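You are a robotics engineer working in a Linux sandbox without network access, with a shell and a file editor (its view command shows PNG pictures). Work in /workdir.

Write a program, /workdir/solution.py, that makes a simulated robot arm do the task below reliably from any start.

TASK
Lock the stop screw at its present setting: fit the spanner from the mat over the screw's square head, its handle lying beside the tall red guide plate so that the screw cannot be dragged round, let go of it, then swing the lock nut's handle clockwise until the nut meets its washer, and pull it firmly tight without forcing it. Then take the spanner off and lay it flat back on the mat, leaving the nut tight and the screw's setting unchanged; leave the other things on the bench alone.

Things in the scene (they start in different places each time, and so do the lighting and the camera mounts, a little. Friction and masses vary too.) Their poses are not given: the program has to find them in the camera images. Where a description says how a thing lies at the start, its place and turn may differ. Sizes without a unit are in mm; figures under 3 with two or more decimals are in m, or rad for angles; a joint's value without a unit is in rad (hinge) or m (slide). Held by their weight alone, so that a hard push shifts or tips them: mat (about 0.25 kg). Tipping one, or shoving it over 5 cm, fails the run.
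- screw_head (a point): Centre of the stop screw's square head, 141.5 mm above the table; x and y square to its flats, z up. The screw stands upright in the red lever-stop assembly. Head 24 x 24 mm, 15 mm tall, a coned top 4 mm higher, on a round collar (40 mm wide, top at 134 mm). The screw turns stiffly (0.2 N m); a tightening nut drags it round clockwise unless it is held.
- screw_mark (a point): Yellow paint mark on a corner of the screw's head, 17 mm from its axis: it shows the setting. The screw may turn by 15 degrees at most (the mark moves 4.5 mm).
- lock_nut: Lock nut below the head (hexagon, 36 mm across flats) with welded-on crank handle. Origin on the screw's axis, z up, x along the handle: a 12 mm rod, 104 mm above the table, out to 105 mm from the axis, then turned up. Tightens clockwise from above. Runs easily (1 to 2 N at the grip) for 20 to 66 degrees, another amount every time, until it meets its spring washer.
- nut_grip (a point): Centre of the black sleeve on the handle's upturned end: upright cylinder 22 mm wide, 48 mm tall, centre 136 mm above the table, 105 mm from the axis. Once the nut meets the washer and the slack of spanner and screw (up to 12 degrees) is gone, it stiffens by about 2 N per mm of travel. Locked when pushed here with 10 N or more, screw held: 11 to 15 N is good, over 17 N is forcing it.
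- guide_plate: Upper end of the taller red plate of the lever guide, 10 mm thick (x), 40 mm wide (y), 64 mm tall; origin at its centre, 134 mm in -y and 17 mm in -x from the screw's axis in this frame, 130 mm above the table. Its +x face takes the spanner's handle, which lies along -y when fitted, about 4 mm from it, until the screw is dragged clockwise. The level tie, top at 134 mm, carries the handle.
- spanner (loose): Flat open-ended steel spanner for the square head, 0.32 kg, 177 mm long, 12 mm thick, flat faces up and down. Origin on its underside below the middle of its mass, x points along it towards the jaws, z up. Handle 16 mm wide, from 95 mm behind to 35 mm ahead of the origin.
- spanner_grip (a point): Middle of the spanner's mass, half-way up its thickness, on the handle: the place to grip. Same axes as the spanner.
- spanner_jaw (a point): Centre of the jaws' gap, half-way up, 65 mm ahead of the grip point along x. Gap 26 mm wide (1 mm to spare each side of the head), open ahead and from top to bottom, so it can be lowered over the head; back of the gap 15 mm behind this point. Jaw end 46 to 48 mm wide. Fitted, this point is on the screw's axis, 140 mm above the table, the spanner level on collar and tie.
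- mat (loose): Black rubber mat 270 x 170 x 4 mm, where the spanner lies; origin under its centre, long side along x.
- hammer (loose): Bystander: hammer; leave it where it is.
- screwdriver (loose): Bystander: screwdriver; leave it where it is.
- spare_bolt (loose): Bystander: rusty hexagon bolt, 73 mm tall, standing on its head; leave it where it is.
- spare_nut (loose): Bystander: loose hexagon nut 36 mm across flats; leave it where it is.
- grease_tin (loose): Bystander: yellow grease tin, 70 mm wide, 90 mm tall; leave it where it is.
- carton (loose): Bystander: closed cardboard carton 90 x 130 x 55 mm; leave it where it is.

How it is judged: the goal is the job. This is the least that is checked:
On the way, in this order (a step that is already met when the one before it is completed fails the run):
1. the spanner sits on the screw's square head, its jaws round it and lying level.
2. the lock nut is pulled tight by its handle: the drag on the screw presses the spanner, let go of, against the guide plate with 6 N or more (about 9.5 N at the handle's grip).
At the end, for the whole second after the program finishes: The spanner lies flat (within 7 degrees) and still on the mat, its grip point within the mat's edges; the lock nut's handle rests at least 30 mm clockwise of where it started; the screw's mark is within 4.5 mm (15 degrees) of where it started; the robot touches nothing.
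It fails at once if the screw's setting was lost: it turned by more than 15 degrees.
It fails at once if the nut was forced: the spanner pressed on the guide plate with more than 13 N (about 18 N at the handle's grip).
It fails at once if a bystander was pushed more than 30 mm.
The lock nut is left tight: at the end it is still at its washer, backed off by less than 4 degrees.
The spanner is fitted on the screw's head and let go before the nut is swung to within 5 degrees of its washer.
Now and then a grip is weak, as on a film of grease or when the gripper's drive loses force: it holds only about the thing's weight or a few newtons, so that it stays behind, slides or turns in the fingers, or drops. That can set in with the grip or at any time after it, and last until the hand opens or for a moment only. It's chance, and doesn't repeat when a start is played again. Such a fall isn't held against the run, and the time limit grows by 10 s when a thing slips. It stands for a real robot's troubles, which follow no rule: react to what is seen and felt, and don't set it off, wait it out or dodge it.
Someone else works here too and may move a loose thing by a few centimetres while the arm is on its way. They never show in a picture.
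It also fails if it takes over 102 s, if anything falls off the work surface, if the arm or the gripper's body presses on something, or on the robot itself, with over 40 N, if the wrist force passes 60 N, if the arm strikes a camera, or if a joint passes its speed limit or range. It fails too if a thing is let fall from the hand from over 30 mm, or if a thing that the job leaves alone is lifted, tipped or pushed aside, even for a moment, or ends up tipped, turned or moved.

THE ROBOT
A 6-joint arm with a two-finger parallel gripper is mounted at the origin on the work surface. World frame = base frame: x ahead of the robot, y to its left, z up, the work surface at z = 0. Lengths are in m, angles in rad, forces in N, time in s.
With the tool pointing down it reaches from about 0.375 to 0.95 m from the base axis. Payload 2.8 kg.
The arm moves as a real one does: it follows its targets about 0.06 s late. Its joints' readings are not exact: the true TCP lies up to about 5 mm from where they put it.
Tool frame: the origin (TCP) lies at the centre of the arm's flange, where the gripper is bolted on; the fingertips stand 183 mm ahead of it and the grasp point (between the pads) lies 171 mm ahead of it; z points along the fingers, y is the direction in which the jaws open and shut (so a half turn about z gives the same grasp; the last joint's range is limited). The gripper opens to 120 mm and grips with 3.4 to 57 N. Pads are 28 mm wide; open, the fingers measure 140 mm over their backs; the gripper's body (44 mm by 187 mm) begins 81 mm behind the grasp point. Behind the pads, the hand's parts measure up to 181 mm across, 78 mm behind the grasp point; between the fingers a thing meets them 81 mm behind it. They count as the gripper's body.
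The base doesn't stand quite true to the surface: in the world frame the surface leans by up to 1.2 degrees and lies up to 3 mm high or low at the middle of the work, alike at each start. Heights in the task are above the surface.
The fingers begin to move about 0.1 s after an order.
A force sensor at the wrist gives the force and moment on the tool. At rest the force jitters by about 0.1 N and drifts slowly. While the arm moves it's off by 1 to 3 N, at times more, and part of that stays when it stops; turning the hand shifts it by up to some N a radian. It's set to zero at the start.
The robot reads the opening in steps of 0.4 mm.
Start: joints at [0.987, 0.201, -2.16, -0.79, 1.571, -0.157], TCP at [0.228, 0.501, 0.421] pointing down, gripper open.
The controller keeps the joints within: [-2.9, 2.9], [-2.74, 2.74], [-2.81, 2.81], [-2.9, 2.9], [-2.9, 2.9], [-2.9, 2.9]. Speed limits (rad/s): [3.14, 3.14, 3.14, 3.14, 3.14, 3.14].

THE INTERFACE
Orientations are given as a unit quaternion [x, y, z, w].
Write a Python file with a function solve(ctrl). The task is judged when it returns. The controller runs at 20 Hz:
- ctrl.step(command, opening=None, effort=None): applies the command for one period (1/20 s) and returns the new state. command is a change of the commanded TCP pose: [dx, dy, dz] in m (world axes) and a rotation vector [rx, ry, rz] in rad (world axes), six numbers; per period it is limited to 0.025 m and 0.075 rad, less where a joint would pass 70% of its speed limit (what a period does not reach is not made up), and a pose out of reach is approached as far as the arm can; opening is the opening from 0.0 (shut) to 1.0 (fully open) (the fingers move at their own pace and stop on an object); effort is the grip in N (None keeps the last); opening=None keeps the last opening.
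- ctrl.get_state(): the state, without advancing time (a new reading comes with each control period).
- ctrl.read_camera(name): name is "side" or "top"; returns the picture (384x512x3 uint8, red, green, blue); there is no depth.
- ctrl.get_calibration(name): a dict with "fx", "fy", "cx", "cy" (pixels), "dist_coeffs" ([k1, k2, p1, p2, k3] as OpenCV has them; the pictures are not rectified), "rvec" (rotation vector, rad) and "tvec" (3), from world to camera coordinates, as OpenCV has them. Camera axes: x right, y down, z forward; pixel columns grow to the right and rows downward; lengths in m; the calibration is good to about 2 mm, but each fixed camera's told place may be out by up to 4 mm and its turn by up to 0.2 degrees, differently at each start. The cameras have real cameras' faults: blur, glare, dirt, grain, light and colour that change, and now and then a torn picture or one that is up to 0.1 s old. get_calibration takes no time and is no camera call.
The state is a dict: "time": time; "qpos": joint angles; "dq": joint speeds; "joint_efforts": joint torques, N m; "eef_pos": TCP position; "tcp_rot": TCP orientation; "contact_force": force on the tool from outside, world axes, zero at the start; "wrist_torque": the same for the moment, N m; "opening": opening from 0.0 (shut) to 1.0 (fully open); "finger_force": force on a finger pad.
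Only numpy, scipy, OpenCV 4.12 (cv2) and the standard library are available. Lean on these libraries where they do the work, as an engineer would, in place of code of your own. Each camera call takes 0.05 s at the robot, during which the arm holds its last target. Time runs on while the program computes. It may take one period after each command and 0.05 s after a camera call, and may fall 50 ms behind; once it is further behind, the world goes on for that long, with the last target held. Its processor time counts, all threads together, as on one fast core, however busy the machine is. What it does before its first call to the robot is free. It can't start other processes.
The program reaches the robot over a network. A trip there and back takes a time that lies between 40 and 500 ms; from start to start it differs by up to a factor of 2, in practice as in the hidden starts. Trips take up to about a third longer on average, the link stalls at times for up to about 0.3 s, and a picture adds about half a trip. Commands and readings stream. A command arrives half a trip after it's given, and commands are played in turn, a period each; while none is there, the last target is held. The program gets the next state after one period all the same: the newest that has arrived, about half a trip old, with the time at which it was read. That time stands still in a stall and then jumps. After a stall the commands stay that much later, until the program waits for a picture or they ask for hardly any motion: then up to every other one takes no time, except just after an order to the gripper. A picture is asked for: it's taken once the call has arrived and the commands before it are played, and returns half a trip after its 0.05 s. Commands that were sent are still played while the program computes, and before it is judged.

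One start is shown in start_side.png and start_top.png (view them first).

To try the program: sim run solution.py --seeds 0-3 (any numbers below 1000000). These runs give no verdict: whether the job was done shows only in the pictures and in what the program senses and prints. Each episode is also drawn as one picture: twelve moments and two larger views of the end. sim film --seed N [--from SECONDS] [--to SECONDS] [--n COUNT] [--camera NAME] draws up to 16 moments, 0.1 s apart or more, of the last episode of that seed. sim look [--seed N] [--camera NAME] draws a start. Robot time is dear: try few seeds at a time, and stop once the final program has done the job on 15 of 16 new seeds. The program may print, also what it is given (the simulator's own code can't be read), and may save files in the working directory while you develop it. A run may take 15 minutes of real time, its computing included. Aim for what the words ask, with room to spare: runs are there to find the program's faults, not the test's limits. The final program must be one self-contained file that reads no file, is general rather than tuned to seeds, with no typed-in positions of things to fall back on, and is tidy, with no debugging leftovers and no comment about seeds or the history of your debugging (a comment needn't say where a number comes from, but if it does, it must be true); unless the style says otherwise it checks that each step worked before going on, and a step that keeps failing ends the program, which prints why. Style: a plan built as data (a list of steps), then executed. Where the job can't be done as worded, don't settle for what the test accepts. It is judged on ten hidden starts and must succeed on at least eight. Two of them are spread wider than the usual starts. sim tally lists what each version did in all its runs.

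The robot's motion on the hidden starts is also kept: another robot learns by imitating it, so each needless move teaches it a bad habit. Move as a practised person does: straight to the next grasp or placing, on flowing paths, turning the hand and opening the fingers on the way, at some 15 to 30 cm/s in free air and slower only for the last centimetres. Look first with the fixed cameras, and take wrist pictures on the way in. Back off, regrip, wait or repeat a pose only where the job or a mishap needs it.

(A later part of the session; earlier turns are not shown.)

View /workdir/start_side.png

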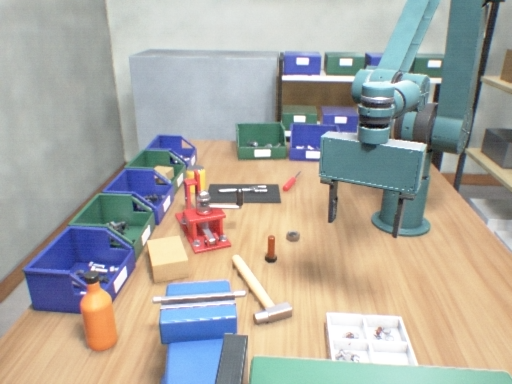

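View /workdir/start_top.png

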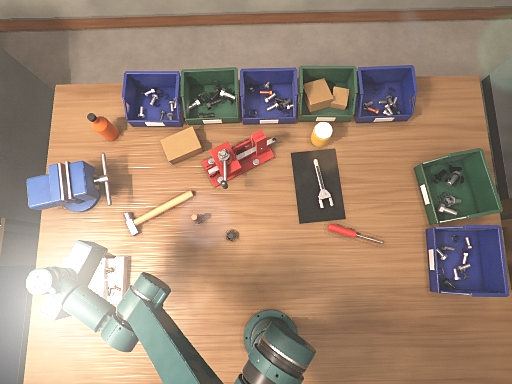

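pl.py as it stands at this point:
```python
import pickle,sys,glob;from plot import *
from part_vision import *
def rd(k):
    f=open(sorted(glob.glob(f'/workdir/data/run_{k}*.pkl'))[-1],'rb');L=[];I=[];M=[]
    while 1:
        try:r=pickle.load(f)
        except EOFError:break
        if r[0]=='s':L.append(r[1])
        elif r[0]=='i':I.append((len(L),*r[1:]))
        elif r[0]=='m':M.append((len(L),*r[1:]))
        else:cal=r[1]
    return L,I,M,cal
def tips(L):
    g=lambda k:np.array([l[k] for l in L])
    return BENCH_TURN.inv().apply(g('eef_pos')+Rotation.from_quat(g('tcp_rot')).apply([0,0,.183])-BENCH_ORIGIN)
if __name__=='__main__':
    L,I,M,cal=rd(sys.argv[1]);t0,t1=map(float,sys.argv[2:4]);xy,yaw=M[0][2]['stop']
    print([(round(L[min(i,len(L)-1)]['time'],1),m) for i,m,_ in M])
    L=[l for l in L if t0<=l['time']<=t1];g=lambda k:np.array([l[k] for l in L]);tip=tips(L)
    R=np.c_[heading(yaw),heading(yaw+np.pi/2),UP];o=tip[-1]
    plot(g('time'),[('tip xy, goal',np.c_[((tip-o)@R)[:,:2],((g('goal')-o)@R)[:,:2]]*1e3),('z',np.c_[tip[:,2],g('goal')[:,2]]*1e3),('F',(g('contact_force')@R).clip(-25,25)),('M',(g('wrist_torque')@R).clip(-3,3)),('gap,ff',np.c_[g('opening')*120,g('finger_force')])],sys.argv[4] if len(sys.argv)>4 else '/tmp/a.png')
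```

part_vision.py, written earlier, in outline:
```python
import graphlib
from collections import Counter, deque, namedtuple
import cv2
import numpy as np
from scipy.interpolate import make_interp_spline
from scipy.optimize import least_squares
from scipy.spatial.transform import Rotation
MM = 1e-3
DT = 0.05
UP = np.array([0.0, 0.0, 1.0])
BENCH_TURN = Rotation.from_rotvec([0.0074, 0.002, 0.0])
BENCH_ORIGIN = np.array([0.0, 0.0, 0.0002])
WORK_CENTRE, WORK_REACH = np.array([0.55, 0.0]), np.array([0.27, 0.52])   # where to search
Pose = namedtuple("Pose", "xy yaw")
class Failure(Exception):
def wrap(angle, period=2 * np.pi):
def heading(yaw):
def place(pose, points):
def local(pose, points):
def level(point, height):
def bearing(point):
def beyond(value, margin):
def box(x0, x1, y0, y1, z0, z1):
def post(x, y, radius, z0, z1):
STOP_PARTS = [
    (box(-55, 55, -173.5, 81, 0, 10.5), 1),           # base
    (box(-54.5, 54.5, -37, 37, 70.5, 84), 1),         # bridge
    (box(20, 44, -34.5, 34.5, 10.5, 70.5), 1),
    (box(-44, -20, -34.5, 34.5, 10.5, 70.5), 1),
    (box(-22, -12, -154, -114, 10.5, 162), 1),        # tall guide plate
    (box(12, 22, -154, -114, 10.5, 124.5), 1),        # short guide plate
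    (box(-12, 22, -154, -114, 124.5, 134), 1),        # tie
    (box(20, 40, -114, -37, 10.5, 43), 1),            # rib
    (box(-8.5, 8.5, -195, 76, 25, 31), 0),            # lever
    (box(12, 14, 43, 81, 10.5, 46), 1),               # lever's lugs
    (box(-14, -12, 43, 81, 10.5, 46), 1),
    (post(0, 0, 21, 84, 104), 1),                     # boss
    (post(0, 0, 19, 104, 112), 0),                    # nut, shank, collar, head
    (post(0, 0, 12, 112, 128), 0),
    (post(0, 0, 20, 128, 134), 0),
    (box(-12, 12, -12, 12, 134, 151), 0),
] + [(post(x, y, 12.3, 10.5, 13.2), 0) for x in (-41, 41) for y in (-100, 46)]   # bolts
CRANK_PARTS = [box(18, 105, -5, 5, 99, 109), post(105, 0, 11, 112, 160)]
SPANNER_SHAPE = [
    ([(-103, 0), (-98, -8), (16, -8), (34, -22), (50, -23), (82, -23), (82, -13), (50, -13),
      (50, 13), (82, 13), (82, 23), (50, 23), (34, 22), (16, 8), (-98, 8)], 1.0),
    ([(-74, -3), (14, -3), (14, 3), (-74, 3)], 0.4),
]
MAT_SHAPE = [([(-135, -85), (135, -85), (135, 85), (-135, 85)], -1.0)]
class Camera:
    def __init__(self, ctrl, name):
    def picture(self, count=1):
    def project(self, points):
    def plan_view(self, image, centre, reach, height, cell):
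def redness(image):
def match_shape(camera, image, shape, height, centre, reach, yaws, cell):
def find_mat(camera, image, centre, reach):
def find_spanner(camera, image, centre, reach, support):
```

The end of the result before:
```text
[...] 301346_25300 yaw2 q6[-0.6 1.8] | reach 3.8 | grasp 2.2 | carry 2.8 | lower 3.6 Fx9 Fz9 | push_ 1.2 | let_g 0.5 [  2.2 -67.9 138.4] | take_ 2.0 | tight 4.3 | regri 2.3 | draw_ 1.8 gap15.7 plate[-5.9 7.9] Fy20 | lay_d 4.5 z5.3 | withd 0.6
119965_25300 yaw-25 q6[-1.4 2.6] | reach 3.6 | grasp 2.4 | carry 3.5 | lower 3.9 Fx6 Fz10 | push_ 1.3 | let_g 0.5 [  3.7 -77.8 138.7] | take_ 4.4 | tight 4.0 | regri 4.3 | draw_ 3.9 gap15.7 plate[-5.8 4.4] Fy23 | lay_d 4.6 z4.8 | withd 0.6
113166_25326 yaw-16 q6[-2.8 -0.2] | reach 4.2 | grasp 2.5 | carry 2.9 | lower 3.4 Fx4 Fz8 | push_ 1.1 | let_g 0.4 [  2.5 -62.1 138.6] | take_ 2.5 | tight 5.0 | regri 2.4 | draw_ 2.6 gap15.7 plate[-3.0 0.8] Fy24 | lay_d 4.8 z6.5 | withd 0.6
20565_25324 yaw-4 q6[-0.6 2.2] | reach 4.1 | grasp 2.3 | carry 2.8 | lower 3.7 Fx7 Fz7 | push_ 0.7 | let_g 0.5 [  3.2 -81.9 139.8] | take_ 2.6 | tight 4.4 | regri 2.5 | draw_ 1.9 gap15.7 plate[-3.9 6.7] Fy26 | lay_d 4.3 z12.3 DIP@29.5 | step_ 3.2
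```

```bash
cd /workdir; python3 pl.py 23355_ 24 28.5 /tmp/b.png; cat > reg.py <<'E'
from pl import *
import part_vision as pv
np.set_printoptions(precision=2,suppress=True,linewidth=200)
class C:
    def __init__(s,cal,I):s.cal=cal;s.I=I
    def get_calibration(s,n):return s.cal[n]
    def read_camera(s,n):
        k=next(i for i,x in enumerate(s.I) if x[1]==n);return s.I.pop(k)[2]
last=[0];rf=pv.refine
def r2(*a):last[0]=rf(*a);return last[0]
pv.refine=r2;rows={}
for f in sorted(glob.glob('data/run_*')):
    L,I,M,cal=rd(f[9:-4]);m={}
    for i,n,v in M:m.setdefault(n,(i,v))
    if 'take_crank' not in m or 'grasp' not in m or sum(n=='grasp' for _,n,_ in M)>1:continue
    c=C(cal,I);top,side=Camera(c,'top'),Camera(c,'side');a,b=top.picture(3),side.picture(3);out=pv.find_stop(top,a,side,b);p=last[0];T=tips(L)
    st=Pose(p[:2],p[2]);sp=Pose(*m['grasp'][1]['spanner']);raw=find_spanner(top,a,sp.xy,.02,.004)[1]
    gp=local(raw,T[m['carry_to_screw'][0]]);i=m['let_go'][0];h=local(st,T[i-3])
    rows[f[9:-10]]=[*st.xy,st.yaw,np.cos(sp.yaw),p[4]*1e3,p[5]*1e3,h[0]*1e3,(h[1]-gp[0])*1e3+62,*sp.xy]
D=np.array(list(rows.values()));print(D[:,:8])
x,y,yaw,d,sh,sv,ex,ey=D.T[:8]
def fit(n,e,**k):
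    A=np.array(list(k.values())).T;w=np.linalg.lstsq(A,e,rcond=None)[0];print(n,dict(zip(k,w.round(2).tolist())),'raw sd %.2f -> %.2f'%(e.std(),np.sqrt(((A@w-e)**2).sum()/(len(e)-len(w)))))
o=np.ones(len(x))
fit('x',ex,c=o,sh=sh*np.cos(yaw));fit('x',ex,c=o,sh=sh,sy=np.sin(yaw),x=x-.55,y=y-.15,d=np.sign(d))
fit('y',ey,c=o,d=d);fit('y',ey,c=o,d=d,dsh=sh*(d+np.sin(yaw)));fit('y',ey,c=o,d=d,dsh=sh*(d+np.sin(yaw)),sv=sv)
E
python3 reg.py
```

View /tmp/b.png

```text
[(1.7, 'reach'), (5.9, 'grasp'), (8.2, 'carry_to_screw'), (10.8, 'lower_over_head'), (15.4, 'push_home'), (16.3, 'let_go'), (16.8, 'take_crank'), (18.8, 'tighten'), (22.2, 'regrip'), (24.6, 'draw_off'), (27.5, 'lay_down'), (32.2, 'withdraw')]
[[  0.58   0.16   0.13   0.91   4.27  -0.68   3.57  -2.92]
 [  0.52   0.07  -0.28   0.98   3.51   2.18   3.01   1.37]
 [  0.61   0.14  -0.45  -0.9    0.01  -5.43   4.58  -7.68]
 [  0.47   0.14  -0.04   1.     4.57  -4.78   3.61  -5.75]
 [  0.54   0.23  -0.14  -0.98  -3.53   0.37   0.42  -7.06]
 [  0.61   0.09  -0.    -0.97  -0.53   0.9    0.85  -4.69]
 [  0.57   0.07  -0.5   -0.98  -1.07  -4.73   2.47  -0.75]
 [  0.54   0.22   0.11  -0.99  -2.78  -1.5    3.64  -8.68]
 [  0.64   0.19   0.3    0.99  -1.39  -8.46  -3.96   1.31]
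 [  0.58   0.09  -0.01  -0.96   5.32   5.71   7.37  -2.03]
 [  0.59   0.2    0.43  -0.78  -3.31   3.    -0.58  -3.25]
 [  0.59   0.01  -0.08  -0.97   2.12   1.95   0.95 -12.72]
 [  0.52   0.1    0.7   -0.99   3.64  -0.44  -4.17  -5.06]
 [  0.64   0.09   0.07   1.     6.93   2.6    5.03  -8.35]
 [  0.61   0.04   0.05  -1.     6.32   0.76   3.72   2.3 ]
 [  0.65   0.14  -0.29  -0.77   0.79   1.04   4.26  -3.  ]
 [  0.46   0.2   -0.23   0.96   2.51  -1.32   3.35  -3.64]
 [  0.53   0.05   0.3   -0.98   1.66   2.01  -0.48  -8.29]
 [  0.55  -0.01  -0.38   0.8    2.49  -4.81  -3.51  -3.97]]
x {'c': 1.15, 'sh': 0.4} raw sd 3.12 -> 3.04
x {'c': 0.54, 'sh': 1.01, 'sy': -7.36, 'x': 6.48, 'y': 34.88, 'd': -1.69} raw sd 3.12 -> 1.89
y {'c': -4.1, 'd': 1.06} raw sd 3.80 -> 3.89
y {'c': -3.34, 'd': 2.31, 'dsh': -0.68} raw sd 3.80 -> 3.44
y {'c': -3.39, 'd': 2.23, 'dsh': -0.68, 'sv': -0.06} raw sd 3.80 -> 3.55
```

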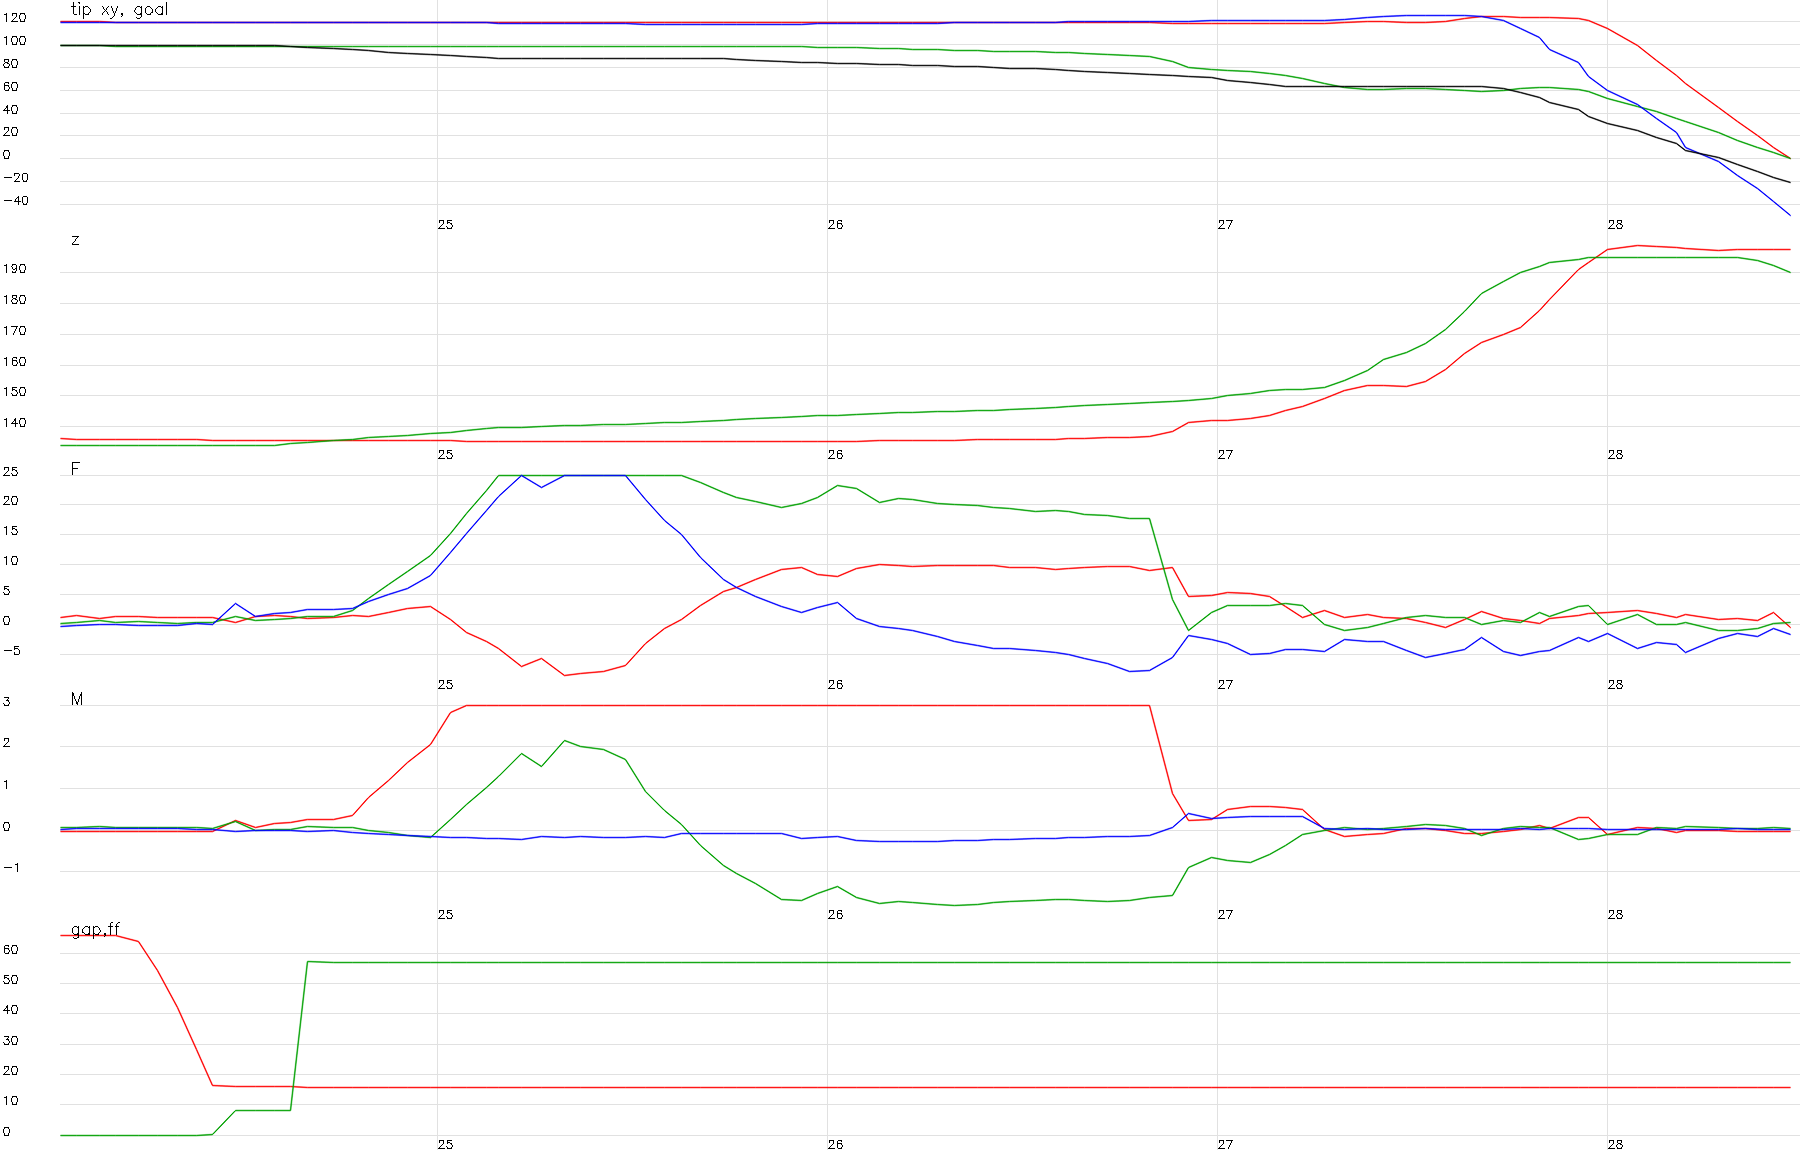

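```bash
cd /workdir; cat > lk.py <<'E'
from pl import *
class C:
    def __init__(s,cal,I):s.cal=cal;s.I=I
    def get_calibration(s,n):return s.cal[n]
    def read_camera(s,n):
        k=next(i for i,x in enumerate(s.I) if x[1]==n);return s.I.pop(k)[2]
ims=[];seen=set()
for f in sorted(glob.glob('data/run_*')):
    if f[9:-10] in seen:continue
    seen.add(f[9:-10])
    L,I,M,cal=rd(f[9:-4]);c=C(cal,I);side=Camera(c,'side');a=side.picture(3);b=side.picture();sp=Pose(*M[0][2]['spanner'])
    u=side.project(place(sp,[[0,0,.01]]))[0].astype(int);o=[]
    mask=np.zeros(a.shape[:2],'u1')
    for q in (box(-103,35,-9,9,4,16),box(20,82,-24,24,4,16)):cv2.fillConvexPoly(mask,cv2.convexHull(np.int32(side.project(place(sp,q))+.5)),1)
    mask=cv2.dilate(mask,np.ones((3,3)));mask[redness(b)>.3]=0;m=mask.astype('f4')
    bg=b.copy();bg[mask>0]=np.percentile(b[cv2.dilate(mask,np.ones((3,5)))>mask],30,axis=0)
    for d in([.02,0],[-.03,0],[0,.02],[0,-.02],[0,.035]):
        s=side.project(place(Pose(sp.xy+d,0),[[0,0,.01]]))[0]-side.project(place(sp,[[0,0,.01]]))[0];W=np.float32([[1,0,s[0]],[0,1,s[1]]])
        mm=cv2.warpAffine(m,W,(512,384))[...,None]*(redness(b)<.3)[...,None];o.append(likeness(side,a,(bg*(1-mm)+cv2.warpAffine(b,W,(512,384))*mm).astype('f4'),sp))
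    print(f[9:-10],'%.2f'%likeness(side,a,b,sp),np.round(o,2))
    ims.append(cv2.resize(np.vstack([x[u[1]-16:u[1]+12,u[0]-40:u[0]+40,::-1] for x in(a,b)]).clip(0,255).astype('u1'),None,fx=4.5,fy=4.5,interpolation=cv2.INTER_CUBIC))
ims+=[ims[0]*0]*4
cv2.imwrite('/tmp/a.png',np.vstack([np.hstack(ims[i:i+5]) for i in range(0,len(ims)-4,5)]))
E
python3 lk.py
```

View /tmp/a.png

```text
111527 0.91 [ 0.49  0.27  0.05 -0.08 -0.32]
113166 0.90 [ 0.61  0.39  0.38  0.27 -0.08]
119965 0.98 [0.53 0.27 0.27 0.18 0.09]
127729 0.87 [ 0.1   0.12  0.21 -0.    0.09]
159150 0.98 [ 0.51  0.43  0.03 -0.01 -0.08]
167492 0.93 [ 0.66  0.51  0.06  0.11 -0.42]
169805 0.95 [0.62 0.57 0.54 0.58 0.38]
174697 0.77 [ 0.51  0.49  0.16 -0.1  -0.13]
18144 0.97 [ 0.84  0.73 -0.12 -0.22 -0.34]
183027 0.93 [ 0.67  0.61  0.23 -0.09  0.19]
200109 0.87 [ 0.31  0.1   0.1  -0.05 -0.26]
203068 0.96 [ 0.26  0.24  0.36  0.48 -0.22]
20565 0.98 [ 0.47  0.35  0.04  0.12 -0.47]
214879 0.91 [0.63 0.39 0.2  0.09 0.11]
23355 0.97 [ 0.72  0.54  0.17  0.09 -0.32]
254670 0.99 [ 0.58  0.53  0.01  0.03 -0.33]
301346 0.97 [ 0.23  0.24  0.13  0.15 -0.11]
81176 0.93 [ 0.27 -0.06  0.1   0.12 -0.45]
81461 0.94 [ 0.48  0.46  0.13  0.1  -0.19]
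87672 0.96 [ 0.4   0.45  0.25  0.41 -0.19]
91214 0.86 [ 0.54  0.17  0.24  0.09 -0.01]
```

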